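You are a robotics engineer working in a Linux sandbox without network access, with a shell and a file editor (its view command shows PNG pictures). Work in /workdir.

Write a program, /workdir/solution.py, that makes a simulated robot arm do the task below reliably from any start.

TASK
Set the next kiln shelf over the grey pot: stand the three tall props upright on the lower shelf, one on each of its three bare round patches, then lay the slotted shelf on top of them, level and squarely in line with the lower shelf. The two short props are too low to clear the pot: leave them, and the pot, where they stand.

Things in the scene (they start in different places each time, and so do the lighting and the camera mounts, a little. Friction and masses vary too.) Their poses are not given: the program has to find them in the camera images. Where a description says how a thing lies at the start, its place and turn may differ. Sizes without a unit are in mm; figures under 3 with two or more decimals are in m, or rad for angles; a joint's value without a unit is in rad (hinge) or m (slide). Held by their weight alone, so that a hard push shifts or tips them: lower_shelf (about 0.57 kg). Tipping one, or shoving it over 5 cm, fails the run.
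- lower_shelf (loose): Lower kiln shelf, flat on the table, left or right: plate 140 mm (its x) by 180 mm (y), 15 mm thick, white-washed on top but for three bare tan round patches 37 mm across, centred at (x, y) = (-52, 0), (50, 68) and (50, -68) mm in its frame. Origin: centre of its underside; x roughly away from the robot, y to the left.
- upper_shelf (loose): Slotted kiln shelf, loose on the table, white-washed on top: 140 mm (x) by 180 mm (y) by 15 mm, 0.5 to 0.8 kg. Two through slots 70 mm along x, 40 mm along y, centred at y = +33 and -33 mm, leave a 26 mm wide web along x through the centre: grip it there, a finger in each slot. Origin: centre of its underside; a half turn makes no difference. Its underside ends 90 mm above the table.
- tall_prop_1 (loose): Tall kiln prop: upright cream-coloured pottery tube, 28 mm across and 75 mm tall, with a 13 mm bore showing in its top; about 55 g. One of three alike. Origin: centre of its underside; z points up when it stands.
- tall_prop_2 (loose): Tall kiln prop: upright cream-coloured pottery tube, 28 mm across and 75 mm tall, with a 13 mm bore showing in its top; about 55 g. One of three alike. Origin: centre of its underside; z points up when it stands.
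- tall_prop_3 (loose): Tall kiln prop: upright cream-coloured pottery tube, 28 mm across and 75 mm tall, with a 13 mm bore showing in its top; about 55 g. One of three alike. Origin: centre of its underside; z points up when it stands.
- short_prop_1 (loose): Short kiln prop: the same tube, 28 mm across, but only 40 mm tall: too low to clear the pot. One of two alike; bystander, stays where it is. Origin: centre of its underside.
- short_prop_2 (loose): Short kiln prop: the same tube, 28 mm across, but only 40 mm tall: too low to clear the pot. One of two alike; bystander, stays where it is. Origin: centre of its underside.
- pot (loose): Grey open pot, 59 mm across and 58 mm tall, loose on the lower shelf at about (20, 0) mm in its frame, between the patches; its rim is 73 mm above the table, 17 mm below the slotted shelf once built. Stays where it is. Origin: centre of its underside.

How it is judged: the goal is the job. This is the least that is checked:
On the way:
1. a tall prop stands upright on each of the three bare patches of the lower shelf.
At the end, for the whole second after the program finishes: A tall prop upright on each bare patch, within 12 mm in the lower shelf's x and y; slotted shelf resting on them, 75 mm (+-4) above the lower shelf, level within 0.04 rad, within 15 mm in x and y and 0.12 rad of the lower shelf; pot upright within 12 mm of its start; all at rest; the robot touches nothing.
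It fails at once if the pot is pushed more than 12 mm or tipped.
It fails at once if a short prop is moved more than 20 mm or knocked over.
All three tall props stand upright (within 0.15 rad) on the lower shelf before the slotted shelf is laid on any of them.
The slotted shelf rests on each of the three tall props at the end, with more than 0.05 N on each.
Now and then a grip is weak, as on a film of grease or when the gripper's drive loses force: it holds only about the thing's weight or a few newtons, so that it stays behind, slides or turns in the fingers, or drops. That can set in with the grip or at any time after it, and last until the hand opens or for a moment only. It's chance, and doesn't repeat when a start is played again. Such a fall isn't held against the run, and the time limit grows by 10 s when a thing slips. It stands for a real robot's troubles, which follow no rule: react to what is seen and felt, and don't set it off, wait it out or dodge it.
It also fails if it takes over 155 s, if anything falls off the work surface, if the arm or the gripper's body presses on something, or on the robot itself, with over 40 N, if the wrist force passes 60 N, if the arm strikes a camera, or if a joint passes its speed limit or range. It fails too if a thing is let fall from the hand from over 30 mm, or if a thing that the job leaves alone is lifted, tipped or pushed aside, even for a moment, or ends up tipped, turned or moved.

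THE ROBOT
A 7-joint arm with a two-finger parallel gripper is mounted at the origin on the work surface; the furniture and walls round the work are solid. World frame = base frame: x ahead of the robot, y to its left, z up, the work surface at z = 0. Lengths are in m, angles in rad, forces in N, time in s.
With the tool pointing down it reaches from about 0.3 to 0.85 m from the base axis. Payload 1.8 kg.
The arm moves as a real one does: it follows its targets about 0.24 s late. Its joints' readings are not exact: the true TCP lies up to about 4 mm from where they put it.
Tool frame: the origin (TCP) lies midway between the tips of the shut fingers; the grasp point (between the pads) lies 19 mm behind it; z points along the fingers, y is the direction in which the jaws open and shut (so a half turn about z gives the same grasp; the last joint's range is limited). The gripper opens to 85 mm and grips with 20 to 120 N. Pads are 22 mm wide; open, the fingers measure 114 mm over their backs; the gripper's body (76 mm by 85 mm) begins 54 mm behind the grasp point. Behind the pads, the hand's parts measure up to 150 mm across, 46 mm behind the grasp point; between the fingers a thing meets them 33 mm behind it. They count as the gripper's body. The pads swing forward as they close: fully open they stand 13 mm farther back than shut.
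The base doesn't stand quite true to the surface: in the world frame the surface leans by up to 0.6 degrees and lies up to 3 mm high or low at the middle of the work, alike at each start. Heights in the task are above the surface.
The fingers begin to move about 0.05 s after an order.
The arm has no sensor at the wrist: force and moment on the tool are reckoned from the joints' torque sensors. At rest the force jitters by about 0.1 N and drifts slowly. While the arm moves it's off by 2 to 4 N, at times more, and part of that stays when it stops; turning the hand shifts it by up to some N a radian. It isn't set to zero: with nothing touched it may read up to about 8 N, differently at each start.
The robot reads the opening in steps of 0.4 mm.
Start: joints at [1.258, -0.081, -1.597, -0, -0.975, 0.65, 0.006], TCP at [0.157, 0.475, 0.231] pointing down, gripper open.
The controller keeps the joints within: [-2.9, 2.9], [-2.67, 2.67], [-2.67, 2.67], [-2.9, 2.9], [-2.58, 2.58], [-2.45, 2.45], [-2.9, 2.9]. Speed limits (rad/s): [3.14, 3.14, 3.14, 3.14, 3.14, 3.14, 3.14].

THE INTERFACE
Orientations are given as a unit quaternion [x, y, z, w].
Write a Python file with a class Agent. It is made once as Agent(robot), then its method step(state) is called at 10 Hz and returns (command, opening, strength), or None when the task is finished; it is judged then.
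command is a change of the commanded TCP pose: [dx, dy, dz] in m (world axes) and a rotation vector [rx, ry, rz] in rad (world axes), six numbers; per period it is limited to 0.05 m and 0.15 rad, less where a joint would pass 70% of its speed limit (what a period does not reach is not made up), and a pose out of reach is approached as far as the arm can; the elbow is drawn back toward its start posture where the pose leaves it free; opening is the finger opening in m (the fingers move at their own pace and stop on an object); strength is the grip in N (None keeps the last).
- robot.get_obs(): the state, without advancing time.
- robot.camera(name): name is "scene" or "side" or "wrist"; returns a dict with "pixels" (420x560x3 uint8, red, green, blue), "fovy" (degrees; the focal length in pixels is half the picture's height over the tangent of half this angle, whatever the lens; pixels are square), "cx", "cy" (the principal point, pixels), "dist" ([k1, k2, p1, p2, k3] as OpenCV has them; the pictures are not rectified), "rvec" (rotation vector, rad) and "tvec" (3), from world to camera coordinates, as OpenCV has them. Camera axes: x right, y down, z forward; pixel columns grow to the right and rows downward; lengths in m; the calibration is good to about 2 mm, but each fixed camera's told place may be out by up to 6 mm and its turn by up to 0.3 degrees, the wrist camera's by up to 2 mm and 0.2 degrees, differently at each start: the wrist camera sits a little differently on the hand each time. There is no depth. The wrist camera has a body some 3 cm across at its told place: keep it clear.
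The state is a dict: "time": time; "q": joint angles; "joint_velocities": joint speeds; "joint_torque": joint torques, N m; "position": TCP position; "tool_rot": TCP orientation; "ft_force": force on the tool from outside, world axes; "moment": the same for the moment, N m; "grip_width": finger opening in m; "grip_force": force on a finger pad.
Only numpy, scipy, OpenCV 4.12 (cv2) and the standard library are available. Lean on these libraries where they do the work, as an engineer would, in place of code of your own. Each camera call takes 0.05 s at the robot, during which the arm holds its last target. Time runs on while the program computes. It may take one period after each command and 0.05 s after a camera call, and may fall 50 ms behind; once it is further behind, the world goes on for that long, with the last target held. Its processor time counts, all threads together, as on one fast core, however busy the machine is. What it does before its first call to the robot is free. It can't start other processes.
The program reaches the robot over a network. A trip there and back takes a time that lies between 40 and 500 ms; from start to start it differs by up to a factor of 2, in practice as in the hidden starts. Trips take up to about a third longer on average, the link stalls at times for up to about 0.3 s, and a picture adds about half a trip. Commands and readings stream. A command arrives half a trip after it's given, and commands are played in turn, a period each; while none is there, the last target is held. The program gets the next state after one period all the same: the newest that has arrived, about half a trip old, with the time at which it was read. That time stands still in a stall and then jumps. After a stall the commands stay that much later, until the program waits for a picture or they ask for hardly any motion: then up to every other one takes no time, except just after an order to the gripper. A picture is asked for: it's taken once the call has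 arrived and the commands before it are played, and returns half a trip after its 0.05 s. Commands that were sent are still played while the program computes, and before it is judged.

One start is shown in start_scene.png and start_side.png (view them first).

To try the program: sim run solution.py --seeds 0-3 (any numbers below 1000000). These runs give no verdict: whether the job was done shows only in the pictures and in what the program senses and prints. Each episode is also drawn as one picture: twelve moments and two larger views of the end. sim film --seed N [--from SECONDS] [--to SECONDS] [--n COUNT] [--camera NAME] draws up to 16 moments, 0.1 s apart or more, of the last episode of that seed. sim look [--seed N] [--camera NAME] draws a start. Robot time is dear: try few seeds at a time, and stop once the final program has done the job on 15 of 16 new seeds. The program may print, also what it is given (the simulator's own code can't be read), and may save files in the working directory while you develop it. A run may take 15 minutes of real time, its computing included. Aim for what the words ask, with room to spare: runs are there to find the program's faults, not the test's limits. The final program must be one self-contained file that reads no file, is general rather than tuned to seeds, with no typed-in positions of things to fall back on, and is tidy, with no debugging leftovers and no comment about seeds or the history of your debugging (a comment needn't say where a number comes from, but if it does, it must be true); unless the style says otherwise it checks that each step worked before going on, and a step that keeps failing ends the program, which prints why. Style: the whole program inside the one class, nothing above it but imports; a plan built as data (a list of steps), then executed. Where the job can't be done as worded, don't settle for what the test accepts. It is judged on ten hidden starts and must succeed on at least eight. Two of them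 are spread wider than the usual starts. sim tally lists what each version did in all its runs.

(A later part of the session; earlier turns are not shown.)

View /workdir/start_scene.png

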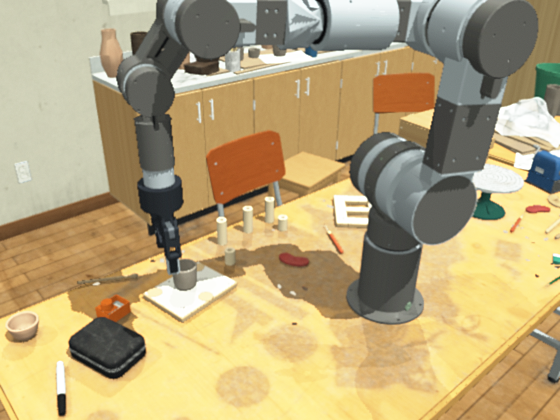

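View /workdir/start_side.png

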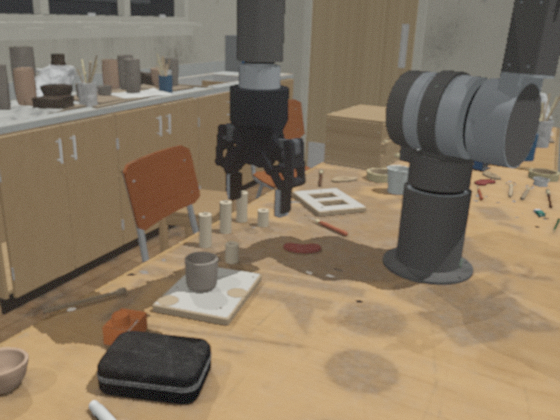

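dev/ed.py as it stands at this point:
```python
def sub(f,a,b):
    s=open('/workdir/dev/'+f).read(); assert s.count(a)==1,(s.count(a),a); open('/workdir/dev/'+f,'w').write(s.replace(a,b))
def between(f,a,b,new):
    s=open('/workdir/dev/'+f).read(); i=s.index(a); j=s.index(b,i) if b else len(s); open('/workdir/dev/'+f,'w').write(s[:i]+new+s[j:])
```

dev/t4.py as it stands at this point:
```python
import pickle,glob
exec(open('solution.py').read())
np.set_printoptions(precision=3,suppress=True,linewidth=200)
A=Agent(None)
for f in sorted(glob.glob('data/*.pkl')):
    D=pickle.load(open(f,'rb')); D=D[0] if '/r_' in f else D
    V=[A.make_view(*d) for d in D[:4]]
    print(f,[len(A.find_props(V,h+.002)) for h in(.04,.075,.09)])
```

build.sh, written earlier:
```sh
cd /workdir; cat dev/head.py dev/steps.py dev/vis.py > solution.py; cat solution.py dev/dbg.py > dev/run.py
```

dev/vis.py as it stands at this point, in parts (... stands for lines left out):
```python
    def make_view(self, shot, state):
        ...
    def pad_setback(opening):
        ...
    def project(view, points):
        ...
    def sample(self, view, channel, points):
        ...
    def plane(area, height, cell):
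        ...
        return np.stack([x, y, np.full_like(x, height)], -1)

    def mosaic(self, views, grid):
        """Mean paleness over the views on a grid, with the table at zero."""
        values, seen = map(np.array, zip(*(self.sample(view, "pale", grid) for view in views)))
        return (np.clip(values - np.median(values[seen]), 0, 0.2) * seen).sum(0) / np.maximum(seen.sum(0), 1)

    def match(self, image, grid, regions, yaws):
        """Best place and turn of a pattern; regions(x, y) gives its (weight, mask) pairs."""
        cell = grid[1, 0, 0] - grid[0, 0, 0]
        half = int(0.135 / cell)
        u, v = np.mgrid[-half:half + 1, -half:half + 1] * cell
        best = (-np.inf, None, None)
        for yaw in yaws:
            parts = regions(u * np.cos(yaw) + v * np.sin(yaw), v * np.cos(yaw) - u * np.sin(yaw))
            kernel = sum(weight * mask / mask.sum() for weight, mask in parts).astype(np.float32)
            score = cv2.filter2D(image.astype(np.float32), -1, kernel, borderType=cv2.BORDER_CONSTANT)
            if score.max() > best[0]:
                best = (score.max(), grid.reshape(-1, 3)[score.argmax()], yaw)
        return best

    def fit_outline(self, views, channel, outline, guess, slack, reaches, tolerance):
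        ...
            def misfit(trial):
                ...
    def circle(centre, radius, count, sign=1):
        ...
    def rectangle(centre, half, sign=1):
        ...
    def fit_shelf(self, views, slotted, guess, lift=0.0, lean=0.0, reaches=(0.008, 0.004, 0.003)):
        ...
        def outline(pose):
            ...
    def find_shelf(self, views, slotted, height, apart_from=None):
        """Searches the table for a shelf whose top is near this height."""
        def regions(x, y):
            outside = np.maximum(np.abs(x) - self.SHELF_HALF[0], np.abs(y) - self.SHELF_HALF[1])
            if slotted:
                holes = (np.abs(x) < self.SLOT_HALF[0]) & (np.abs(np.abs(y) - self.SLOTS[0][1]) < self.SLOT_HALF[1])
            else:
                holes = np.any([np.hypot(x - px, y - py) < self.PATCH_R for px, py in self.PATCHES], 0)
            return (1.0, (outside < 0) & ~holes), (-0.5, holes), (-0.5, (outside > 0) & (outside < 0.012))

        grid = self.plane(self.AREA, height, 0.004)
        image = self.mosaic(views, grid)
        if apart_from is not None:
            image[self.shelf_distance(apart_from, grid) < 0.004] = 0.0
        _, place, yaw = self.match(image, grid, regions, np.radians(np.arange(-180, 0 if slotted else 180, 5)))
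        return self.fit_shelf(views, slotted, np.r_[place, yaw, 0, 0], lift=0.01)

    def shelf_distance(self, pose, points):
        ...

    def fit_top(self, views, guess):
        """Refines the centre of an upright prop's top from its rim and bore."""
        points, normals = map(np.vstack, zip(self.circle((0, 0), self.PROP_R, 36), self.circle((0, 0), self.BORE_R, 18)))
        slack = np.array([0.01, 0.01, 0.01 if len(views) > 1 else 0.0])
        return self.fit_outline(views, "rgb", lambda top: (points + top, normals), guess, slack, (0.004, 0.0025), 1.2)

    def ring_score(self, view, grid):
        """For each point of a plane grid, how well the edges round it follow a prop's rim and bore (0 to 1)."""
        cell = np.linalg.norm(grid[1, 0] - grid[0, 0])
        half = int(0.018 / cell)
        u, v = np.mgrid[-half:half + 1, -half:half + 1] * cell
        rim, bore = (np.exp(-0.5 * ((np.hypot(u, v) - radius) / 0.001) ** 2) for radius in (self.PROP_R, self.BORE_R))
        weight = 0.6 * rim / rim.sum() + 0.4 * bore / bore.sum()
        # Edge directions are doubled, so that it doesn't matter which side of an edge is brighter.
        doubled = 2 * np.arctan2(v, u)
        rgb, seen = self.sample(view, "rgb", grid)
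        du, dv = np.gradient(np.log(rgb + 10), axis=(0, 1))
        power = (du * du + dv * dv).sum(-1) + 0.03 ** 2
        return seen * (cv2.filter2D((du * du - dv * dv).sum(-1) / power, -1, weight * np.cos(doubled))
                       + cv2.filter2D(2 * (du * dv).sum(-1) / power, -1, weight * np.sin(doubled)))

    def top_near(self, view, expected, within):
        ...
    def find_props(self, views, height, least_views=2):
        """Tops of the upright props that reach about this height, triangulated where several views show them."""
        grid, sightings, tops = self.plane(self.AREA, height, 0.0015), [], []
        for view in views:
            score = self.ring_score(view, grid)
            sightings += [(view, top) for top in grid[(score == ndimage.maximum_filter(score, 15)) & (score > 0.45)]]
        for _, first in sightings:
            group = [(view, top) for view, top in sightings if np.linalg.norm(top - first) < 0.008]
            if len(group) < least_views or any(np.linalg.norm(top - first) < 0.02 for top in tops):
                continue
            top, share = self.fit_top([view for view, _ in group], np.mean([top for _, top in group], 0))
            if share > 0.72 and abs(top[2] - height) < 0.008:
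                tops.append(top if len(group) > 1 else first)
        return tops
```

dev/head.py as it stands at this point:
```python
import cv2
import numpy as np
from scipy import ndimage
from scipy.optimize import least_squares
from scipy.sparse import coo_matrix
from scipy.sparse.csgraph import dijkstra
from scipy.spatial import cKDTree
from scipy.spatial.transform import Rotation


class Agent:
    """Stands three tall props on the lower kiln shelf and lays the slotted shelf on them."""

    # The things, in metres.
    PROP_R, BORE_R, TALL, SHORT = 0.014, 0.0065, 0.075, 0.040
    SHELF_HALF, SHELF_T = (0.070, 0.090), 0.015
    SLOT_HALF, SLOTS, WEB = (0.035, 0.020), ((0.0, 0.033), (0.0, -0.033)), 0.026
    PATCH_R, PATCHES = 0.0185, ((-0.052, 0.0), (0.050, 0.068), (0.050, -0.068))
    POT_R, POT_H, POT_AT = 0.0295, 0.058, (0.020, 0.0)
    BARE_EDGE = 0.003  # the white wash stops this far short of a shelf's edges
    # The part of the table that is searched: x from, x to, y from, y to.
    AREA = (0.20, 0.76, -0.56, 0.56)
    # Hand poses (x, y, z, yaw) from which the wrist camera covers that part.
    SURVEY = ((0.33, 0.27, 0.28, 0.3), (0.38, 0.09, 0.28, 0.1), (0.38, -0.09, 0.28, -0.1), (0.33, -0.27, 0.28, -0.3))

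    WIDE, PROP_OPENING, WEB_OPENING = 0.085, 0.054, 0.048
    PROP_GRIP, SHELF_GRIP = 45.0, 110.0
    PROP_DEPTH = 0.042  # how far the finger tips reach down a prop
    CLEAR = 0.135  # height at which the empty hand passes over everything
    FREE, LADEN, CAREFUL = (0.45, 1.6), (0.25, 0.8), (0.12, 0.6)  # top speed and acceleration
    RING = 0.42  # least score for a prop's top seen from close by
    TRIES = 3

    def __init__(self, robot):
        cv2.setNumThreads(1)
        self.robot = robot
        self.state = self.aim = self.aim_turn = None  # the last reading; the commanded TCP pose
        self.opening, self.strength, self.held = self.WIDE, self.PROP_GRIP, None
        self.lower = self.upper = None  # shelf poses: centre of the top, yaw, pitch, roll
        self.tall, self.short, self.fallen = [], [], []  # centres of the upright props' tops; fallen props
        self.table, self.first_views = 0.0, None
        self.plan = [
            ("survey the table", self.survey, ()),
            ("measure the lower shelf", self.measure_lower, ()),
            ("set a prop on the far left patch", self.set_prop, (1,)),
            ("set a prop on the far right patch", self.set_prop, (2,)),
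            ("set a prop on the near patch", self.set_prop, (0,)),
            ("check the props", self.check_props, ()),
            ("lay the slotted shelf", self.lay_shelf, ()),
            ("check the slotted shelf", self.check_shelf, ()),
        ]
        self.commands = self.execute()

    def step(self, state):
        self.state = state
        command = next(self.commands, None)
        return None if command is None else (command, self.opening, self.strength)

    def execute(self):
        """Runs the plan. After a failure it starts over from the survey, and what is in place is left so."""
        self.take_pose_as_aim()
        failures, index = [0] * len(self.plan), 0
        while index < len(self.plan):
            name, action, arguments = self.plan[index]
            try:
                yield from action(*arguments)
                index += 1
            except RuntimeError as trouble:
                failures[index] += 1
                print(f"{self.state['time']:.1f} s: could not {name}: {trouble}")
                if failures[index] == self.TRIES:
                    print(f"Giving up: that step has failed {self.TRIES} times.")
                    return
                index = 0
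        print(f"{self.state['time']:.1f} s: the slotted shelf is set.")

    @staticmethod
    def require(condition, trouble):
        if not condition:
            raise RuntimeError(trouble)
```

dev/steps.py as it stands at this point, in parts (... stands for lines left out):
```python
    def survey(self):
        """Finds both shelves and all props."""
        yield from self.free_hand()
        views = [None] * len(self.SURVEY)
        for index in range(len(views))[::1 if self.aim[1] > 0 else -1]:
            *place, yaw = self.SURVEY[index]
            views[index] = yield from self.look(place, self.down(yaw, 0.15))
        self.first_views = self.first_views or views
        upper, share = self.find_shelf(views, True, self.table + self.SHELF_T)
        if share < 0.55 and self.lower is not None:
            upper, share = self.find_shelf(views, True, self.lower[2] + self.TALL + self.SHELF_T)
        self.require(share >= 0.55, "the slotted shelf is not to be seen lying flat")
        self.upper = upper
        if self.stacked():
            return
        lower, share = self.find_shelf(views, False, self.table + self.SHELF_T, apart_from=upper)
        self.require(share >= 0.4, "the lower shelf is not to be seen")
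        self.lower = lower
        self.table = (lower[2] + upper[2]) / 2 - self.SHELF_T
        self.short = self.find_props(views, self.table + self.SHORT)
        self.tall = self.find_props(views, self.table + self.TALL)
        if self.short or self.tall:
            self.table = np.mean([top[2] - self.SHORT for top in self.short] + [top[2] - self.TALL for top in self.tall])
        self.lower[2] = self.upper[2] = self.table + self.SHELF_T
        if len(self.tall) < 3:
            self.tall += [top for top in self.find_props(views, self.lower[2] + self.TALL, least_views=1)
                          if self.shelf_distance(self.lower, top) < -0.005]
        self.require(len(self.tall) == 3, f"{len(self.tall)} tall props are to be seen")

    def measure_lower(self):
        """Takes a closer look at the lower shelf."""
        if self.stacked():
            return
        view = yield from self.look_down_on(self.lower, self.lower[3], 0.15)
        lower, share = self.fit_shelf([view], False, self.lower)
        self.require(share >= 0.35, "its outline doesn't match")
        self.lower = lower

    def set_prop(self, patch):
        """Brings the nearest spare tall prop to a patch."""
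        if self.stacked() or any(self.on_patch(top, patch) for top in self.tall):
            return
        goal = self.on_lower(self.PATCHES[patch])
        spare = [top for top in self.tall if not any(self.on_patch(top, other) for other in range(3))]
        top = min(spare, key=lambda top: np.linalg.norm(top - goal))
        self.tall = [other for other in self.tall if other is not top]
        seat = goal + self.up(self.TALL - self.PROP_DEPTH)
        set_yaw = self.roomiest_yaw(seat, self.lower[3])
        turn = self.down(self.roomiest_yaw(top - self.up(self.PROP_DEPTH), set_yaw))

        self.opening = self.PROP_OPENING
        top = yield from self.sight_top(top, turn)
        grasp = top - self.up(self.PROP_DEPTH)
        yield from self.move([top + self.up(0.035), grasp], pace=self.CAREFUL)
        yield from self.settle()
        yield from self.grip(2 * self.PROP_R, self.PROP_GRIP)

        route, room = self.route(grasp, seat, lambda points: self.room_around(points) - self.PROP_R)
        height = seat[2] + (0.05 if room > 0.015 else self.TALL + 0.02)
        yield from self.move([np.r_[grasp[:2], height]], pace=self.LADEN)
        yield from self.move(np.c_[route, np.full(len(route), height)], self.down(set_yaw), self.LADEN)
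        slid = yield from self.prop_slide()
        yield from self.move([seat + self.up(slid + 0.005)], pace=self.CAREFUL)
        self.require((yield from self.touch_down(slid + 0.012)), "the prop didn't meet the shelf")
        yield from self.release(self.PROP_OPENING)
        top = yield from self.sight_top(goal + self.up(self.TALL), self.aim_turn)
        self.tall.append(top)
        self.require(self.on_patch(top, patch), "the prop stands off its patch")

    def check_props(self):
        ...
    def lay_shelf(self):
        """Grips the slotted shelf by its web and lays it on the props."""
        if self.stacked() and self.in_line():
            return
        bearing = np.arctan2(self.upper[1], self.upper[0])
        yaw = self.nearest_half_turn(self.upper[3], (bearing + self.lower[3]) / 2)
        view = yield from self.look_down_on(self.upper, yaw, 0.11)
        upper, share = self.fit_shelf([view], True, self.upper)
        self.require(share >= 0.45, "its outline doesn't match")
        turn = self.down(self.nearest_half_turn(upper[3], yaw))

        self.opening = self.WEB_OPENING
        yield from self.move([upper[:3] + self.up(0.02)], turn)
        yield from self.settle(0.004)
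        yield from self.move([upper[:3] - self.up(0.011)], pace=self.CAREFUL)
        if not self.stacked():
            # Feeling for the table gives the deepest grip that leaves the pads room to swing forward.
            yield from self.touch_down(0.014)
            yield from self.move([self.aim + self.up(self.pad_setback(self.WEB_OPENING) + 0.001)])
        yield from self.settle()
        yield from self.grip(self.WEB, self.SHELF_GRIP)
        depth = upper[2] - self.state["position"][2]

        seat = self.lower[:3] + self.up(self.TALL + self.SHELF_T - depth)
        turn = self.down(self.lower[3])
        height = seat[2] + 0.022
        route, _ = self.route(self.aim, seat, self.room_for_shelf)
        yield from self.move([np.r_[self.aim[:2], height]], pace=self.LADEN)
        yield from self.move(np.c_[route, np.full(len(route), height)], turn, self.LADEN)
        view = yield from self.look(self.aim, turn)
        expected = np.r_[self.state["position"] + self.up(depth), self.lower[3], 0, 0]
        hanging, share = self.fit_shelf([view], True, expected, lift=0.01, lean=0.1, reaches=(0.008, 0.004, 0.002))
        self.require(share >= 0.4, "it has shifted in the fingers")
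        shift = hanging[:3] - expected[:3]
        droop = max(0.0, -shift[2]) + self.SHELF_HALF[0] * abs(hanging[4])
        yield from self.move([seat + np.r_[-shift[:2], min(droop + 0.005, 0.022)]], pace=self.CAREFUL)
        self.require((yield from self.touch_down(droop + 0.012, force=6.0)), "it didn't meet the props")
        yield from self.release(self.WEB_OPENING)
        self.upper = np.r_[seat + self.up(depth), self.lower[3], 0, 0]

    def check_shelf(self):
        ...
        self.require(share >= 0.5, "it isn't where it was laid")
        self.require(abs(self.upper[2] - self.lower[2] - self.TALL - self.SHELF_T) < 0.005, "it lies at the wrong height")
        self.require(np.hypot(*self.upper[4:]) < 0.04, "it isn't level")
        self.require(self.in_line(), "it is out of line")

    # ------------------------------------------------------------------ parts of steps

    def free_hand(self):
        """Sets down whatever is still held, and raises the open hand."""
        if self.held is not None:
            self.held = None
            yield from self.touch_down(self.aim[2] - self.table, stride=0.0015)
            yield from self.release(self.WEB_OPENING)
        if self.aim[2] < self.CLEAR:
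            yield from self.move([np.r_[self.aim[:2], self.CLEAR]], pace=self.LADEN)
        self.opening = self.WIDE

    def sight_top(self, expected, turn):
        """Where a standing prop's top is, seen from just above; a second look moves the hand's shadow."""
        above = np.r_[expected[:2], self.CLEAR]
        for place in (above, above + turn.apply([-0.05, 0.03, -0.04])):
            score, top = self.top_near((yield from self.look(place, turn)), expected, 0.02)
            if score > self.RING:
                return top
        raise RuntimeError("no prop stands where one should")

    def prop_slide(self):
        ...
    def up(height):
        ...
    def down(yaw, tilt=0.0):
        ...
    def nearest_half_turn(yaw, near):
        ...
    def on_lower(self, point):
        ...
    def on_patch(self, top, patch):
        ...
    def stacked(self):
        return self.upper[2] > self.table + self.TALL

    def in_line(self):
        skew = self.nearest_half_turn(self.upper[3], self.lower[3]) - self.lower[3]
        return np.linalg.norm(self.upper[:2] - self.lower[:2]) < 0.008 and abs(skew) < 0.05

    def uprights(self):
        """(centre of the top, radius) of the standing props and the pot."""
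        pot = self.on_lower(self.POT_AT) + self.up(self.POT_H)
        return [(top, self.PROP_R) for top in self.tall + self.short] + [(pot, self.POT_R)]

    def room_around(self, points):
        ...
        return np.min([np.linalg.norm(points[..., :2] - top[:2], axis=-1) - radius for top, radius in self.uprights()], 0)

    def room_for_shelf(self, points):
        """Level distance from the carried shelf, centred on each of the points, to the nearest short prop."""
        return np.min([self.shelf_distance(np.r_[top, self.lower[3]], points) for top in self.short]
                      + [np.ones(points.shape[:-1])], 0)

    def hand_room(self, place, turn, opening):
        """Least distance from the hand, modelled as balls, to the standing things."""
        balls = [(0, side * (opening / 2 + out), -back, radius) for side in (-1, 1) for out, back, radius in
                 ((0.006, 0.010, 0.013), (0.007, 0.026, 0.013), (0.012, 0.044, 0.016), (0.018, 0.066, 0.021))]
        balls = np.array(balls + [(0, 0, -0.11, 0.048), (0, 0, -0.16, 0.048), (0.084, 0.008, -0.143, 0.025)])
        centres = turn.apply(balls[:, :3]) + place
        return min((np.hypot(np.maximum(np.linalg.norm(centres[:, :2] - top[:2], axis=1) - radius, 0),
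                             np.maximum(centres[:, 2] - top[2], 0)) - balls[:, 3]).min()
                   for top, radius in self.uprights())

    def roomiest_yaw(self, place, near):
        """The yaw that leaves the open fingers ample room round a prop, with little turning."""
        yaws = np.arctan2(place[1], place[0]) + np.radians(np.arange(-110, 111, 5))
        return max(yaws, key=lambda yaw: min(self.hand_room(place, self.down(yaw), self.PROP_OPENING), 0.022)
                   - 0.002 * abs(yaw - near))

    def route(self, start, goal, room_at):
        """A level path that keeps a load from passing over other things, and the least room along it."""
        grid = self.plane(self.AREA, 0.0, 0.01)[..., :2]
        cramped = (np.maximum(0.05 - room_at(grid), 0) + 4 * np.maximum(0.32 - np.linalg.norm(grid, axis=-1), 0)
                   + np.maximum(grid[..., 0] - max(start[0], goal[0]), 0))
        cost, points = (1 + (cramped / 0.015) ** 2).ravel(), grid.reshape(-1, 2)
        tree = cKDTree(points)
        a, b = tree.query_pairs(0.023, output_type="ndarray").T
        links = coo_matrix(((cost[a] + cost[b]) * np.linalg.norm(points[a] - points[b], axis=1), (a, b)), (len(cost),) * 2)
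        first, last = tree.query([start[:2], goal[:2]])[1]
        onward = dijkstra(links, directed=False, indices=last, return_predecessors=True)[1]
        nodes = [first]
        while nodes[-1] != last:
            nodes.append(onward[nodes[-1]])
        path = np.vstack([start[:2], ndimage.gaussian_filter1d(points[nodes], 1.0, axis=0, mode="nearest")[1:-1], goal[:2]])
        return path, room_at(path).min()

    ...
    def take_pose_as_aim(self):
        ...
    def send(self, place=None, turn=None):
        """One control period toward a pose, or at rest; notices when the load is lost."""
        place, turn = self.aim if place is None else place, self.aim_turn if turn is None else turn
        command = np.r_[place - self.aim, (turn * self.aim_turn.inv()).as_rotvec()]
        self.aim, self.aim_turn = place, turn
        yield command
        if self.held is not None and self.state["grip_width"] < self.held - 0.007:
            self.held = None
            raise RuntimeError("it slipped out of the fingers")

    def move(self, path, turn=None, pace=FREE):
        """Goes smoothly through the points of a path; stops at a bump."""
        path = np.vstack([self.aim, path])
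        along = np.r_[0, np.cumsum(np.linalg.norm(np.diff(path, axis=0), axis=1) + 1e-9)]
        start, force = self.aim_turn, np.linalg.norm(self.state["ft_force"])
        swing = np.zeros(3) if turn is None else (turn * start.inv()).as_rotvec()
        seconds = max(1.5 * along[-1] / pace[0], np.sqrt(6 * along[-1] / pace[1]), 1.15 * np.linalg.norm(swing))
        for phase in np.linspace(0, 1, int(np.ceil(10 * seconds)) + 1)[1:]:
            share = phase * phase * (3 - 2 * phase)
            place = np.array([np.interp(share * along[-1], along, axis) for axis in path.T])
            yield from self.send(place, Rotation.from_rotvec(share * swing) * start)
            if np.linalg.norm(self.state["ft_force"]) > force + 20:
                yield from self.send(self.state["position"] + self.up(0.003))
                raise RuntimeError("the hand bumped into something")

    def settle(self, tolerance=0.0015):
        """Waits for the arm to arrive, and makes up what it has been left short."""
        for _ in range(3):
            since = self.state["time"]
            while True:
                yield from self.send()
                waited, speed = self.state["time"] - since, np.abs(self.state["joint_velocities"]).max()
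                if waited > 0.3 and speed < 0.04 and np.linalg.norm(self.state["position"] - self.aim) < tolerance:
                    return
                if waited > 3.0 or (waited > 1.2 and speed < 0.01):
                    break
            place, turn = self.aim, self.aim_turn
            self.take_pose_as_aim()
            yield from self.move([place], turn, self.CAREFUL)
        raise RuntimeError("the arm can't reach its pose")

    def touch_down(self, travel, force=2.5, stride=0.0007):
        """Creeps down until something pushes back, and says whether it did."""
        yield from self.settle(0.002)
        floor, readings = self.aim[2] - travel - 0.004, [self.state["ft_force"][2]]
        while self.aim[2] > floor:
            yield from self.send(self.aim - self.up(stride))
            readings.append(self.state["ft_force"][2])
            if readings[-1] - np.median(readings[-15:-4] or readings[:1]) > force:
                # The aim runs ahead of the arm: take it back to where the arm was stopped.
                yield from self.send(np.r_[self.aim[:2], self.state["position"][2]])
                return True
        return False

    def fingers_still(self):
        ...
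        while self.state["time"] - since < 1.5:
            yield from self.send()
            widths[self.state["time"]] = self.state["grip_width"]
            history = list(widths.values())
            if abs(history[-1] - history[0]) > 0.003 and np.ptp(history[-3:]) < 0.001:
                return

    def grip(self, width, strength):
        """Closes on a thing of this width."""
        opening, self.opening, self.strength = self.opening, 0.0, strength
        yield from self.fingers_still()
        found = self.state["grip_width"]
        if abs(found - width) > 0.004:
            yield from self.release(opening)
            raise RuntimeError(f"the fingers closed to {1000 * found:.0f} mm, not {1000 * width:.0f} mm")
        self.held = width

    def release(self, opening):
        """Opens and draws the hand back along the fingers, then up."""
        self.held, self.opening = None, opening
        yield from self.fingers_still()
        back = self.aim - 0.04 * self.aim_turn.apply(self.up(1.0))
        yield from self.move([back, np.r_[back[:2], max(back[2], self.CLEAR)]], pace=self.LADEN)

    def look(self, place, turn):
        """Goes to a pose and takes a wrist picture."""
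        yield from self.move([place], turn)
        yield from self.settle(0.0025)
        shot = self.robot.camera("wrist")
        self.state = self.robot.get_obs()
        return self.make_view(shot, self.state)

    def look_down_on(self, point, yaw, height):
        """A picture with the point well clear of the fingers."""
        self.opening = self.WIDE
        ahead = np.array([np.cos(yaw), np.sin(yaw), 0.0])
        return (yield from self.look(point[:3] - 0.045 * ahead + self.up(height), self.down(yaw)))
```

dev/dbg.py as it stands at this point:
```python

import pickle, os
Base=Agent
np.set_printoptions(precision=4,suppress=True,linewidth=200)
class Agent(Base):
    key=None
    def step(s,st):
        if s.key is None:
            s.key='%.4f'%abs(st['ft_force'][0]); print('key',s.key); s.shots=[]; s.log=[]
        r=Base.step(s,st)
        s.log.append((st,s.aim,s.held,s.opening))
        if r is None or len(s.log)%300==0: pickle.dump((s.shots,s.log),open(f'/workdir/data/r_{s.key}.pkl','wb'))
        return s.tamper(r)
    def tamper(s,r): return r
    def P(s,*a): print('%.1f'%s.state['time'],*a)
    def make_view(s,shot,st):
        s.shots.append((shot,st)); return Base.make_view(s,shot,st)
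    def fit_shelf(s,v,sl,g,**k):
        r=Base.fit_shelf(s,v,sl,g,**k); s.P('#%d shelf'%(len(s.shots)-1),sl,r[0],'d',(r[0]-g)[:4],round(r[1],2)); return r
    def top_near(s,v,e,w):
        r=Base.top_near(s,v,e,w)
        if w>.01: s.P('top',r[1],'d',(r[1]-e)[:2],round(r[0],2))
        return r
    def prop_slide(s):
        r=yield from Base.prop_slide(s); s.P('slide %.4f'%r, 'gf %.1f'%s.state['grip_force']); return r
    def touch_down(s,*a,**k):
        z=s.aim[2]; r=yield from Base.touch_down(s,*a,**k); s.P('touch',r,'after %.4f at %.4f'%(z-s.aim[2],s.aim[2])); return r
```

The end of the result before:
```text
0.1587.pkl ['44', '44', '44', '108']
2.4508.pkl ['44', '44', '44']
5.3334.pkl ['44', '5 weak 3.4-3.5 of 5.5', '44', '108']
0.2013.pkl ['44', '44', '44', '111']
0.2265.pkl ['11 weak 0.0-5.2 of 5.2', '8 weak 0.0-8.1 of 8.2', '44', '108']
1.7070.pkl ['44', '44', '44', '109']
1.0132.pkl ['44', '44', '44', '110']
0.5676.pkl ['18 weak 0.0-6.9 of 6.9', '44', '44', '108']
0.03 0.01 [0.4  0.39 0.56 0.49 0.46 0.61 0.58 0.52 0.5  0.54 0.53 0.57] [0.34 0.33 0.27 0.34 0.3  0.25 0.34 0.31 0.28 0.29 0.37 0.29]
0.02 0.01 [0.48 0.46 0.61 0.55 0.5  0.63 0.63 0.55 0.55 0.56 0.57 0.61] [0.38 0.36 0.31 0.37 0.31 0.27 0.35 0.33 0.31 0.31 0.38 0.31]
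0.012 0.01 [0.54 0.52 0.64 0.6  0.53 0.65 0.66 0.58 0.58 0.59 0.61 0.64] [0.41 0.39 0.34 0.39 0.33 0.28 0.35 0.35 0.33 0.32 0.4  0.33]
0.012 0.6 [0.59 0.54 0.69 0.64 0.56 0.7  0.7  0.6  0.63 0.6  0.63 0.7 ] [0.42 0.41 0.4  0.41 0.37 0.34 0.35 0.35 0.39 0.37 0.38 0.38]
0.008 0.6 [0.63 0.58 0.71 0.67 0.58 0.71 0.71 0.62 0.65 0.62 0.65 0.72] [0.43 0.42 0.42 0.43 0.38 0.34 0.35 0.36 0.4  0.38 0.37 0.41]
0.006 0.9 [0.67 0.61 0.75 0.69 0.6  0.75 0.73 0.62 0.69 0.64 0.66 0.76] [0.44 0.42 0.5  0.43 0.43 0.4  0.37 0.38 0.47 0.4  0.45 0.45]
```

```bash
cd /workdir/dev; python3 - <<'E'
from ed import *
# ---- vision
sub('vis.py',"np.gradient(np.log(rgb + 10), axis=(0, 1))","np.gradient(cv2.GaussianBlur(np.log(rgb + 10), (0, 0), 0.6), axis=(0, 1))")
sub('vis.py',"0.03 ** 2","(12 * cell) ** 2")
sub('vis.py',"(score > 0.45)","(score > 0.5)")
sub('head.py',"RING = 0.42","RING = 0.46")
sub('head.py',"TRIES = 3","TRIES = 4")
sub('vis.py',"def ring_score(self, view, grid):","def ring_score(self, view, grid, bore_share=0.4):")
sub('vis.py',"0.6 * rim / rim.sum() + 0.4 * bore","(1 - bore_share) * rim / rim.sum() + bore_share * bore")
sub('vis.py',"def match(self, image, grid, regions, yaws):","def match(image, grid, regions, radius, yaws):")
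sub('vis.py',"    def match(","    @staticmethod\n    def match(")
sub('vis.py',"int(0.135 / cell)","int(radius / cell)")
sub('vis.py',"regions, np.radians(np.arange(-180","regions, 0.135, np.radians(np.arange(-180")
open('vis.py','a').write('''
    def find_fallen(self, views, count):
        """(centre, yaw) of up to count lying props: prop-shaped places whose colour has changed since the start."""
        def regions(x, y):
            outside = np.maximum(np.abs(x) - self.TALL / 2, np.abs(y) - self.PROP_R)
            return (1.0, outside < 0), (-1.0, (outside > 0) & (outside < 0.008))

        grid = self.plane(self.AREA, 0.0, 0.002)
        grid[..., 2] = self.ground(grid) + self.PROP_R
        changes = []
        for before, now in zip(self.first_views, views):
            (old, _), (new, seen) = self.sample(before, "pale", grid), self.sample(now, "pale", grid)
            changes.append(np.ma.array(np.minimum(np.abs(new - old) / 0.06, 1), mask=~seen))
        image = np.ma.stack(changes).min(0).filled(0)
        image[self.room_around(grid) < 0] = 0
        fallen = []
        for _ in range(count):
            score, centre, yaw = self.match(image, grid, regions, 0.052, np.radians(np.arange(0, 180, 4)))
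            if score > 0.35:
                fallen.append((centre, yaw))
                image[np.linalg.norm(grid - centre, axis=-1) < 0.025] = 0
        return fallen

    def bore_score(self, view, centre, axis):
        """How clearly a bore shows in the end of a lying prop."""
        u, v = np.mgrid[-25:26, -25:26] * 0.001
        grid = centre + u[..., None] * np.cross(axis, self.up(1.0)) + v[..., None] * self.up(1.0)
        return self.ring_score(view, grid, bore_share=0.7)[np.hypot(u, v) < 0.01].max()
''')
# ---- head
sub('head.py',"""            ("set a prop on the far left""","""            ("stand fallen props up", self.raise_fallen, ()),
            ("set a prop on the far left""")
sub('head.py',"""        self.opening, self.strength, self.held = self.WIDE, self.PROP_GRIP, None
""","""        self.opening, self.strength = self.WIDE, self.PROP_GRIP
        self.held, self.trail = None, []  # width of the thing in the hand; the poses it has been carried through
""")
sub('head.py',"""    FREE, LADEN, CAREFUL = (0.45, 1.6), (0.25, 0.8), (0.12, 0.6)""","""    FREE, LADEN, CAREFUL = (0.45, 1.6), (0.27, 0.8), (0.13, 0.5)""")
# ---- steps
between('steps.py',"        self.table = (lower[2]","    def measure_lower",'''        self.table = (lower[2] + upper[2]) / 2 - self.SHELF_T
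        self.count_props(views)
        if len(self.tall + self.fallen) < 3 or len(self.short) < 2:
            for *place, yaw in self.SECOND_SURVEY:
                views.append((yield from self.look(place, self.down(yaw, 0.15))))
            self.count_props(views)
        self.require(len(self.tall + self.fallen) == 3, f"{len(self.tall + self.fallen)} tall props are to be seen")

''')
sub('head.py',"""-0.27, 0.28, -0.3))
""","""-0.27, 0.28, -0.3))
    SECOND_SURVEY = ((0.44, -0.2, 0.28, 0.0), (0.46, 0.0, 0.28, 0.0), (0.44, 0.2, 0.28, 0.0))
""")
sub('steps.py',"    def set_prop(self, patch):",'''    def raise_fallen(self):
        """Takes each lying prop with a slanting hand, swings it upright and stands it where a prop first stood."""
        while self.fallen:
            centre, heading = self.fallen.pop()
            heading = yield from self.foot_heading(centre, heading)
            hold = centre - (self.TALL / 2 - self.SLANT_DEPTH) * self.along(heading)
            # The pads cross the prop's axis this far behind the TCP.
            inset = self.up(0.007)
            grasps = [(heading + flip, side * tilt) for flip, side in ((0, 1), (np.pi, -1)) for tilt in (0.78, 0.6)
                      if abs(self.twist(hold, heading + flip)) < 2.2]
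            yaw, tilt = max(grasps, key=lambda grasp: min(self.hand_room(hold, self.down(*grasp)), 0.015)
                            - 0.001 * abs(self.twist(hold, grasp[0])))
            turn = self.down(yaw, tilt)
            self.require(self.hand_room(hold, turn) > 0.001, "there is no room for the hand")
            grasp = hold + turn.apply(inset)
            self.opening = self.PROP_OPENING
            yield from self.move([np.r_[grasp[:2], self.CLEAR]], turn)
            yield from self.move([grasp + self.up(0.02)], pace=self.CAREFUL)
            yield from self.reach_to_ground(0.025)
            yield from self.grip(2 * self.PROP_R, self.SHELF_GRIP)

            tilt -= np.copysign(np.pi / 2, tilt)
            stands = [(np.r_[spot[:2], self.table + self.TALL - self.SLANT_DEPTH], twist)
                      for spot in self.first_spots if self.room_around(spot) > 0.035 for twist in np.arange(-3, 4) * 0.3]
            self.require(stands, "there is no free place to stand it")
            stand, twist = max(stands, key=lambda option: -0.002 * abs(option[1]) + min(
                self.hand_room(option[0], self.down(self.bearing(option[0]) + option[1], tilt)), 0.02))
            turn = self.down(self.bearing(stand) + twist, tilt)
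            seat = stand + turn.apply(inset)
            yield from self.lift(seat[2] + self.TALL + 0.035)
            route, _ = self.route(self.aim, seat, self.room_around)
            yield from self.move(np.c_[route, np.full(len(route), self.aim[2])], turn, self.LADEN)
            yield from self.move([seat + self.up(0.012)], pace=self.CAREFUL)
            yield from self.touch_down(0.022)
            yield from self.release(self.PROP_OPENING)
            self.tall.append((yield from self.sight_top(stand + self.up(self.SLANT_DEPTH), self.down(self.bearing(stand)))))

    def set_prop(self, patch):''')
sub('head.py',"    CLEAR =","    SLANT_DEPTH = 0.024  # how far from its top a lying prop is taken\n    CLEAR =")
sub('head.py',"self.table, self.first_views = 0.0, None","self.table = 0.0  # height of the table as the camera has it\n        self.first_views, self.first_spots = [], []  # the first survey's pictures and tall props")
sub('steps.py',"""        yield from self.move([np.r_[grasp[:2], height]], pace=self.LADEN)
""","""        yield from self.lift(height)
""")
sub('steps.py',"""        yield from self.move([seat + self.up(slid + 0.005)], pace=self.CAREFUL)
        self.require((yield from self.touch_down(slid + 0.012)), "the prop didn't meet the shelf")
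""","""        yield from self.move([seat + self.up(slid + 0.005)], pace=self.CAREFUL)
        # In a weak grip the prop gives way unfelt, so it is the camera that says whether it stands.
        yield from self.touch_down(slid + 0.009)
""")
between('steps.py',"""        if not self.stacked():
            # Feeling""","""        view = yield from self.look(self.aim, turn)
        expected""",'''        yield from self.settle() if self.stacked() else self.reach_to_ground(0.014)
        yield from self.grip(self.WEB, self.SHELF_GRIP)
        depth = upper[2] - self.state["position"][2]

        seat = self.lower[:3] + self.up(self.TALL + self.SHELF_T - depth)
        turn = self.down(self.lower[3])
        height = seat[2] + 0.02
        route, _ = self.route(self.aim, seat, self.room_for_shelf)
        for command in chain(self.lift(height), self.move(np.c_[route, np.full(len(route), height)], turn, self.LADEN)):
            yield command
            over_props = self.shelf_distance(self.lower, self.aim) < 0.03
            self.require(over_props or self.grip_is_firm(), "the grip has gone weak")
''')
sub('steps.py',"min(droop + 0.005, 0.022)","min(droop + 0.004, 0.02)")
sub('steps.py',"""        self.require((yield from self.touch_down(droop + 0.012, force=6.0)), "it didn't meet the props")""","""        yield from self.touch_down(droop + 0.01, force=5.0)""")
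sub('head.py',"import cv2\n","from itertools import chain\n\nimport cv2\n")
between('steps.py',"    def free_hand","        if self.aim[2] < self.CLEAR",'''    def count_props(self, views):
        """Lists the props, and takes the table's height from the standing ones."""
        self.short = self.find_props(views, self.table + self.SHORT)
        self.tall = self.find_props(views, self.table + self.TALL)
        if self.short or self.tall:
            self.table = np.mean([top[2] - self.SHORT for top in self.short] + [top[2] - self.TALL for top in self.tall])
        self.lower[2] = self.upper[2] = self.table + self.SHELF_T
        self.fallen = []
        if not self.trail:
            self.first_spots = list(self.tall)
        elif len(self.tall) < 3:
            self.tall += [top for top in self.find_props(views, self.lower[2] + self.TALL, least_views=1)
                          if self.shelf_distance(self.lower, top) < -0.005]
            self.fallen = self.find_fallen(views, 3 - len(self.tall))

    def foot_heading(self, centre, heading):
        """The direction from a lying prop's top to its foot: the top is the end that shows the bore."""
        scores = []
        for end in (heading, heading + np.pi):
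            turn = self.down(self.nearest_half_turn(heading + np.pi / 2, self.bearing(centre)))
            place = np.r_[centre[:2], self.CLEAR] + 0.19 * self.along(end) - turn.apply([0.03, 0.0, 0.0])
            view = yield from self.look(place, turn)
            scores.append(self.bore_score(view, centre + self.TALL / 2 * self.along(end), self.along(end)))
        return heading + np.pi * (scores[0] > scores[1])

    def free_hand(self):
        """Takes whatever is still held back to where it came from, and raises the open hand."""
        if self.held is not None:
            start, turn = self.trail[0]
            slack = self.SHELF_T if self.held == self.WEB else self.PROP_DEPTH
            way = [place for place, _ in self.trail[::-1] if place[2] > start[2] + slack]
            if way:
                yield from self.move(way + [start + self.up(slack)], turn, self.LADEN)
            yield from self.touch_down(self.aim[2] - start[2], stride=0.001)
            yield from self.release(self.WEB_OPENING)
''')
sub('steps.py',"""            yield from self.move([np.r_[self.aim[:2], self.CLEAR]], pace=self.LADEN)
""","""            yield from self.lift(self.CLEAR)
""")
sub('steps.py',"""(above, above + turn.apply([-0.05, 0.03, -0.04])):""","""(above, above + turn.apply([0.0, 0.1, -0.05]), above + turn.apply([0.0, -0.1, -0.05])):""")
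sub('steps.py',"a second look moves","further looks move")
sub('steps.py',"""    @staticmethod
    def down(""",'''    @staticmethod
    def along(yaw):
        return np.array([np.cos(yaw), np.sin(yaw), 0.0])

    @staticmethod
    def bearing(place):
        return np.arctan2(place[1], place[0])

    def twist(self, place, yaw):
        """About how far the last joint is turned when the hand has this yaw here."""
        return (yaw - self.bearing(place) + np.pi) % (2 * np.pi) - np.pi

    @staticmethod
    def down(''')
sub('steps.py',"""        bearing = np.arctan2(self.upper[1], self.upper[0])
        yaw = self.nearest_half_turn(self.upper[3], (bearing + self""","""        yaw = self.nearest_half_turn(self.upper[3], (self.bearing(self.upper) + self""")
sub('steps.py',"yaws = np.arctan2(place[1], place[0]) +","yaws = self.bearing(place) +")
sub('steps.py',"    def uprights(self):",'''    def ground(self, points):
        """Height of the table or the lower shelf under the points."""
        return self.table + self.SHELF_T * (self.shelf_distance(self.lower, points) < 0)

    def uprights(self):''')
between('steps.py',"    def hand_room","        centres =",'''    def hand_room(self, place, turn):
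        """Least distance to the standing things from the hand, open for a prop and modelled as balls."""
        fingers = [(0, side * (self.PROP_OPENING / 2 + out), -back, radius) for side in (-1, 1) for out, back, radius in
                   ((0.006, 0.010, 0.013), (0.007, 0.026, 0.013), (0.012, 0.044, 0.016), (0.018, 0.066, 0.021))]
        body = [(0, 0, -back, 0.048) for back in (0.11, 0.15, 0.19)]
        balls = np.array(fingers + body + [(0.084, 0.008, -0.143, 0.025)])  # the last is the camera
''')
sub('steps.py',"self.down(yaw), self.PROP_OPENING), 0.022)\n                   - 0.002","self.down(yaw)), 0.022) - 0.002")
sub('steps.py',"""        if self.held is not None and self.state["grip_width"] < self.held - 0.007:
            self.held = None
            raise RuntimeError("it slipped out of the fingers")
""","""        if self.held is not None:
            self.trail.append((place, turn))
            if self.state["grip_width"] < self.held - 0.008:
                self.held = None
                raise RuntimeError("it slipped out of the fingers")
""")
between('steps.py',"    def move(self","            if np.linalg.norm(self.state[\"ft_force\"])",'''    def angles(self, place, turn):
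        """Yaw, pitch and roll from pointing down, the yaw counted so that the last joint stays in its range."""
        yaw, pitch, roll = (turn * self.down(0).inv()).as_euler("ZYX")
        return np.array([self.bearing(place) + self.twist(place, yaw), pitch, roll])

    def move(self, path, turn=None, pace=FREE):
        """Goes smoothly through the points of a path; stops at a bump."""
        path = np.vstack([self.aim, path])
        covered = np.r_[0, np.cumsum(np.linalg.norm(np.diff(path, axis=0), axis=1) + 1e-9)]
        start, force = self.angles(self.aim, self.aim_turn), np.linalg.norm(self.state["ft_force"])
        swing = np.zeros(3) if turn is None else self.angles(path[-1], turn) - start
        seconds = max(1.5 * covered[-1] / pace[0], np.sqrt(6 * covered[-1] / pace[1]), np.linalg.norm(swing * [1.15, 2, 2]))
        for phase in np.linspace(0, 1, int(np.ceil(10 * seconds)) + 1)[1:]:
            share = phase * phase * (3 - 2 * phase)
            place = np.array([np.interp(share * covered[-1], covered, axis) for axis in path.T])
            yield from self.send(place, Rotation.from_euler("ZYX", start + share * swing) * self.down(0))
''')
sub('steps.py',"    def settle(",'''    def ease_off(self, direction):
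        """Starts slowly from rest: the joints come unstuck one by one, which would throw a quick start sideways."""
        for stride in (0.0005, 0.001, 0.0015, 0.002):
            yield from self.send(self.aim + stride * direction)

    def lift(self, height):
        yield from self.ease_off(self.up(1.0))
        yield from self.move([np.r_[self.aim[:2], height]], pace=self.LADEN)

    def settle(''')
sub('steps.py','''"""Creeps down until something pushes back, and says whether it did."""''','''"""Creeps down until something pushes back, or by travel at most."""''')
sub('steps.py',"""                return True
        return False
""",'''                return

    def reach_to_ground(self, travel):
        """Feels for the surface with the open fingers, then rises by what the pads swing forward as they close."""
        yield from self.touch_down(travel)
        yield from self.move([self.aim + self.up(self.pad_setback(self.opening) + 0.001)])
        yield from self.settle()
''')
between('steps.py',"    def grip(self","    def look(self",'''    def grip_is_firm(self):
        return self.state["grip_force"] > 0.6 * self.strength

    def grip(self, width, strength):
        """Closes on a thing of this width, and takes hold afresh if the grip feels weak."""
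        opening, self.strength = self.opening, strength
        for _ in range(self.TRIES):
            self.opening = 0.0
            yield from self.fingers_still()
            found = self.state["grip_width"]
            if abs(found - width) < 0.005 and self.grip_is_firm():
                self.held, self.trail = width, [(self.aim, self.aim_turn)]
                return
            self.opening = opening
            yield from self.fingers_still()
            self.require(abs(found - width) < 0.005, f"the fingers closed to {1000 * found:.0f} mm")
        raise RuntimeError("the grip stays weak")

    def release(self, opening):
        """Opens and draws the hand back along the fingers, then up."""
        self.held, self.opening = None, opening
        yield from self.fingers_still()
        backward = self.aim_turn.apply(self.up(-1.0))
        yield from self.ease_off(backward)
        back = self.aim + 0.035 * backward
        yield from self.move([back, np.r_[back[:2], max(back[2], self.CLEAR)]], pace=self.LADEN)

''')
sub('steps.py',"""        ahead = np.array([np.cos(yaw), np.sin(yaw), 0.0])
        return (yield from self.look(point[:3] - 0.045 * ahead + self.up(height), self.down(yaw)))""",
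"""        return (yield from self.look(point[:3] - 0.045 * self.along(yaw) + self.up(height), self.down(yaw)))""")
sub('steps.py','''        """Goes to a pose and takes a wrist picture."""
        yield from self.move([place], turn)
''','''        """Goes to a pose, or as near to it as the base allows, and takes a wrist picture."""
        short_by = max(0.0, self.NEAREST - np.hypot(*place[:2]))
        yield from self.move([place + short_by * self.along(self.bearing(place))], turn)
''')
sub('head.py',"    FREE, LADEN","    NEAREST = 0.30  # least distance of the hand from the base axis\n    FREE, LADEN")
sub('steps.py',"np.maximum(0.32 - np","np.maximum(self.NEAREST + 0.02 - np")
sub('dbg.py',"s.P('touch',r,","s.P('touch',")
open('dbg.py','a').write('''    def find_fallen(s,v,n):
        r=Base.find_fallen(s,v,n); s.P('fallen',n,r); return r
    def bore_score(s,*a):
        r=Base.bore_score(s,*a); s.P('#%d bore'%(len(s.shots)-1),r); return r
''')
open('drop.py','w').write('''    DROP={}
    grips=0; was=None; t0=0; dropped=False
    def tamper(s,r):
        if r is None: return r
        if s.held and not s.was: s.grips+=1; s.t0=s.state['time']
        s.was=s.held
        g,t=s.DROP.get(s.key,(0,0))
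        if s.grips==g and t<=s.state['time']-s.t0<t+0.25:
            s.P('DROP at',s.state['position']); return r[0],0.033,r[2]
        return r
''')
E
cd ..; sh dev/build.sh; python3 dev/t4.py; (cat dev/run.py dev/drop.py; echo "    DROP={'2.4508':(3,2.8),'0.1587':(3,2.2),'0.2013':(4,3.2)}") > dev/rund.py; sim run dev/rund.py --seeds 0-2
```

```text
data/r_0.1587.pkl [2, 3, 0]
data/r_0.2013.pkl [2, 3, 0]
data/r_0.2265.pkl [2, 3, 0]
data/r_0.5676.pkl [2, 3, 0]
data/r_1.0132.pkl [2, 3, 0]
data/r_1.7070.pkl [2, 3, 0]
data/r_2.4508.pkl [2, 3, 0]
data/r_5.3334.pkl [2, 3, 0]
data/s_0.1587.pkl [2, 3, 0]
data/s_0.2013.pkl [2, 3, 0]
data/s_0.2265.pkl [2, 3, 0]
data/s_1.7070.pkl [2, 3, 0]
data/s_2.4508.pkl [2, 3, 0]
data/s_5.3334.pkl [2, 3, 0]
seed 0: ran (100.75 s, 2.88 s of it while the program computed)
  peaks (forces smoothed over 0.04 s; joint_speed as a share of its limit): {'wrist_N': 16.47, 'joint_speed': 0.67}
  printed:
    key 2.4508
    8.6 #3 shelf True [ 0.3133 -0.2957  0.0196 -2.3615  0.      0.    ] d [ 0.0013  0.0003  0.0046 -0.0053] 1.0
    8.6 #3 shelf False [ 0.2967  0.3532  0.0201 -0.1844  0.      0.    ] d [ 0.0007 -0.0028  0.0051 -0.0099] 0.82
    12.9 #4 shelf False [ 0.2976  0.3532  0.0186 -0.1846  0.      0.    ] d [ 0.0009 -0.      0.     -0.0002] 0.74
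    15.2 top [0.4121 0.2065 0.0791] d [0.002 0.002] 0.61
    20.9 slide 0.0030 gf 44.2
    23.6 touch after 0.0066 at 0.0530
    26.2 top [0.3592 0.4099 0.0936] d [ 0.    -0.001] 0.67
    28.8 top [0.414  0.1308 0.0786] d [ 0.    -0.002] 0.61
    34.3 slide 0.0060 gf 44.2
    37.4 touch after 0.0103 at 0.0523
    40.0 top [0.3333 0.2772 0.0936] d [-0.001  0.   ] 0.63
    42.6 top [ 0.4576 -0.2057  0.0771] d [ 0.001 -0.001] 0.65
    47.9 DROP at [ 0.3464 -0.0406  0.1042]
    48.0 DROP at [ 0.3343 -0.0177  0.1042]
    48.5 s: could not set a prop on the near patch: it slipped out of the fingers
    56.6 #15 shelf True [ 0.3132 -0.2957  0.0196 -2.3612  0.      0.    ] d [ 0.0012  0.0003  0.001  -0.005 ] 1.0
    56.6 #15 shelf False [ 0.2965  0.3533  0.02   -0.1855  0.      0.    ] d [ 0.0005  0.0013  0.0014 -0.011 ] 0.78
    56.6 fallen 0 []
    61.2 #16 shelf False [ 0.2974  0.3534  0.0192 -0.1879  0.      0.    ] d [ 0.0008  0.0001  0.     -0.0024] 0.63
    63.3 top [0.3212 0.0494 0.0795] d [ 0.    -0.001] 0.61
    69.5 slide 0.0060 gf 44.2
    72.5 touch after 0.0096 at 0.0537
    75.0 top [0.2463 0.3631 0.0942] d [0. 0.] 0.63
    76.3 #20 shelf False [ 0.2972  0.3536  0.0192 -0.1903  0.      0.    ] d [-0.0002  0.0003  0.     -0.0024] 0.65
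    76.3 top [0.2461 0.3635 0.0942] d [0. 0.] 0.68
    76.3 top [0.3581 0.4089 0.0942] d [-0.001 -0.002] 0.8
    76.3 top [0.3344 0.2794 0.0942] d [0.001 0.002] 0.74
    79.7 #21 shelf True [ 0.3134 -0.2953  0.0192 -2.3568  0.      0.    ] d [0.0002 0.0003 0.     0.0044] 0.8
    84.0 touch after 0.0101 at -0.0019
    91.8 #22 shelf True [ 0.296   0.3533  0.1253 -0.1923  0.0025 -0.0065] d [-0.0011 -0.     -0.0039 -0.002 ] 0.86
    94.2 touch after 0.0072 at 0.0937
    99.3 #24 shelf True [ 0.2981  0.3538  0.1072 -0.1921  0.0046 -0.0039] d [ 0.0009  0.0002 -0.0021 -0.0018] 0.9
    99.3 s: the slotted shelf is set.
seed 1: ran (125.72 s, 2.86 s of it while the program computed)
  peaks (forces smoothed over 0.04 s; joint_speed as a share of its limit): {'wrist_N': 18.02, 'joint_speed': 0.7}
  printed:
    key 0.1587
    8.4 #3 shelf True [ 0.3224  0.303   0.0203 -1.3841  0.      0.    ] d [-0.0016 -0.001   0.0053  0.0122] 1.0
    8.4 #3 shelf False [ 0.3061 -0.2826  0.0187  0.3738  0.      0.    ] d [-0.0019  0.0014  0.0037  0.0248] 0.86
    11.3 #4 shelf False [ 0.3056 -0.282   0.018   0.3745  0.      0.    ] d [-0.0005  0.0007  0.      0.0006] 0.81
    13.1 top [ 0.3866 -0.1766  0.0778] d [-0.001  0.001] 0.68
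    17.9 slide 0.0060 gf 44.2
    21.1 touch after 0.0109 at 0.0511
    23.7 top [ 0.3272 -0.2004  0.093 ] d [0. 0.] 0.63
    26.1 top [ 0.473  -0.1107  0.0773] d [ 0.001 -0.001] 0.77
    31.7 slide 0.0060 gf 44.2
    35.0 touch after 0.0113 at 0.0506
    37.5 top [ 0.379 -0.327  0.093] d [0.002 0.   ] 0.66
    39.9 top [0.4354 0.1219 0.0779] d [0.001 0.001] 0.76
    44.5 DROP at [0.345  0.077  0.1038]
    44.6 DROP at [0.3351 0.0578 0.1038]
    45.0 s: could not set a prop on the near patch: it slipped out of the fingers
    52.8 #15 shelf True [ 0.3223  0.3031  0.0203 -1.3834  0.      0.    ] d [-0.0017 -0.0009  0.0023  0.0129] 1.0
    52.8 #15 shelf False [ 0.3061 -0.2828  0.0187  0.3722  0.      0.    ] d [-0.0019  0.0012  0.0007  0.0231] 0.79
    52.8 fallen 1 [(array([ 0.34  , -0.064 ,  0.0174]), np.float64(1.8151424220741028))]
    57.3 #16 shelf False [ 0.3057 -0.2818  0.0184  0.3736  0.      0.    ] d [-0.0003  0.0011  0.      0.0014] 0.72
    59.5 #17 bore 0.7857681021330596
    61.7 #18 bore 0.7779480199495006
    73.6 touch after 0.0294 at 0.0030
    83.6 touch after 0.0082 at 0.0533
    87.8 top [0.4364 0.1219 0.0784] d [0.002 0.001] 0.74
    88.9 top [0.4364 0.1229 0.0784] d [0.    0.001] 0.7
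    95.9 slide 0.0060 gf 44.2
    99.0 touch after 0.0108 at 0.0516
    101.6 top [ 0.2573 -0.3008  0.0934] d [0. 0.] 0.65
    102.8 #23 shelf False [ 0.3057 -0.2818  0.0184  0.3733  0.      0.    ] d [ 0.      0.      0.     -0.0003] 0.71
    102.8 top [ 0.2573 -0.3007  0.0934] d [0. 0.] 0.62
    102.8 top [ 0.3285 -0.2012  0.0934] d [ 0.001 -0.001] 0.78
    102.8 top [ 0.3771 -0.3249  0.0934] d [0.    0.002] 0.72
    105.5 #24 shelf True [ 0.3203  0.3024  0.0184 -1.3757  0.      0.    ] d [-0.002  -0.0006  0.      0.0077] 0.89
    109.6 touch after 0.0085 at -0.0011
    117.0 #25 shelf True [ 0.3048 -0.2811  0.1255  0.3702  0.0008  0.0255] d [-0.001   0.0003 -0.0029 -0.0031] 0.88
    119.5 touch after 0.0080 at 0.0927
    124.3 #27 shelf True [ 0.3066 -0.281   0.1052  0.3706  0.0181  0.0053] d [ 0.0008  0.0007 -0.0032 -0.0027] 0.98
    124.3 s: the slotted shelf is set.
seed 2: ran (103.41 s, 2.02 s of it while the program computed)
  peaks (forces smoothed over 0.04 s; joint_speed as a share of its limit): {'wrist_N': 19.52, 'joint_speed': 0.56}
  printed:
    key 0.2013
    8.4 #3 shelf True [ 0.3078 -0.3364  0.0191 -0.2283  0.      0.    ] d [-0.0002 -0.0004  0.0041  0.0335] 1.0
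    8.4 #3 shelf False [ 0.2944  0.3157  0.0182 -0.1437  0.      0.    ] d [-0.0016 -0.0003  0.0032  0.0308] 0.82
    12.0 #4 shelf False [ 0.2942  0.3159  0.0176 -0.1437  0.      0.    ] d [-0.0003  0.0002  0.      0.    ] 0.76
    14.1 top [0.4868 0.1016 0.0771] d [0.001 0.002] 0.82
    20.2 slide 0.0060 gf 44.2
    23.3 touch after 0.0104 at 0.0512
    25.9 top [0.3534 0.3761 0.0926] d [0. 0.] 0.7
    28.3 top [ 0.4731 -0.016   0.0775] d [0.001 0.   ] 0.89
    34.9 slide 0.0060 gf 44.2
    37.9 touch after 0.0101 at 0.0515
    40.4 top [0.3339 0.2425 0.0926] d [0.    0.001] 0.89
    42.8 top [ 0.4158 -0.1826  0.0774] d [0.001 0.   ] 0.71
    50.0 slide 0.0060 gf 44.3
    53.0 touch after 0.0097 at 0.0519
    55.5 top [0.2427 0.3234 0.0926] d [0. 0.] 0.69
    56.8 #14 shelf False [ 0.2939  0.3158  0.0176 -0.1467  0.      0.    ] d [-0.0002 -0.0001  0.     -0.003 ] 0.68
    56.8 top [0.2425 0.3234 0.0926] d [0. 0.] 0.91
    56.8 top [0.3533 0.3748 0.0926] d [ 0.    -0.001] 0.87
    56.8 top [0.3344 0.2423 0.0926] d [0.001 0.001] 0.82
    59.8 #15 shelf True [ 0.3082 -0.3355  0.0176 -0.2217  0.      0.    ] d [0.0004 0.0008 0.     0.0066] 0.87
    63.8 touch after 0.0086 at -0.0020
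    69.0 DROP at [ 0.3143 -0.0878  0.1142]
    69.1 DROP at [ 0.3178 -0.0625  0.1142]
    69.2 s: could not lay the slotted shelf: the grip has gone weak
    69.2 DROP at [ 0.3203 -0.0365  0.114 ]
    69.6 s: could not survey the table: it slipped out of the fingers
    77.6 #19 shelf True [ 0.3219  0.0036  0.0256 -0.2046  0.      0.    ] d [ 0.0019 -0.0004  0.008  -0.0301] 1.0
    77.6 #19 shelf False [ 0.2945  0.3157  0.0182 -0.1446  0.      0.    ] d [-0.0015 -0.0003  0.0006  0.0299] 0.77
    77.6 fallen 0 []
    81.9 #20 shelf False [ 0.2942  0.3158  0.0179 -0.1469  0.      0.    ] d [-0.0003  0.0001  0.     -0.0023] 0.65
    82.9 #21 shelf False [ 0.2941  0.3157  0.0179 -0.1483  0.      0.    ] d [-0.0001 -0.0001  0.     -0.0015] 0.67
    82.9 top [0.2427 0.3234 0.0929] d [0. 0.] 0.91
    82.9 top [0.3526 0.3746 0.0929] d [-0.001 -0.001] 0.86
    82.9 top [0.3345 0.2431 0.0929] d [0.001 0.002] 0.81
    85.0 #22 shelf True [ 0.3205  0.0047  0.0179 -0.2044  0.      0.    ] d [-0.0014  0.0011  0.      0.0002] 0.69
    89.0 touch after 0.0088 at -0.0019
    94.4 #23 shelf True [ 0.2938  0.3142  0.1317 -0.1505  0.0622  0.0374] d [-0.0003 -0.001   0.0037 -0.0022] 0.8
    97.2 touch after 0.0099 at 0.0911
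    102.0 #25 shelf True [ 0.2954  0.3165  0.1069 -0.1514  0.0075  0.002 ] d [ 0.0013  0.0008 -0.001  -0.003 ] 0.91
    102.0 s: the slotted shelf is set.
seed 0 drawn, picture: /workdir/pics/film_23_0.png
seed 1 drawn, picture: /workdir/pics/film_23_1.png
seed 2 drawn, picture: /workdir/pics/film_23_2.png
3 run
```

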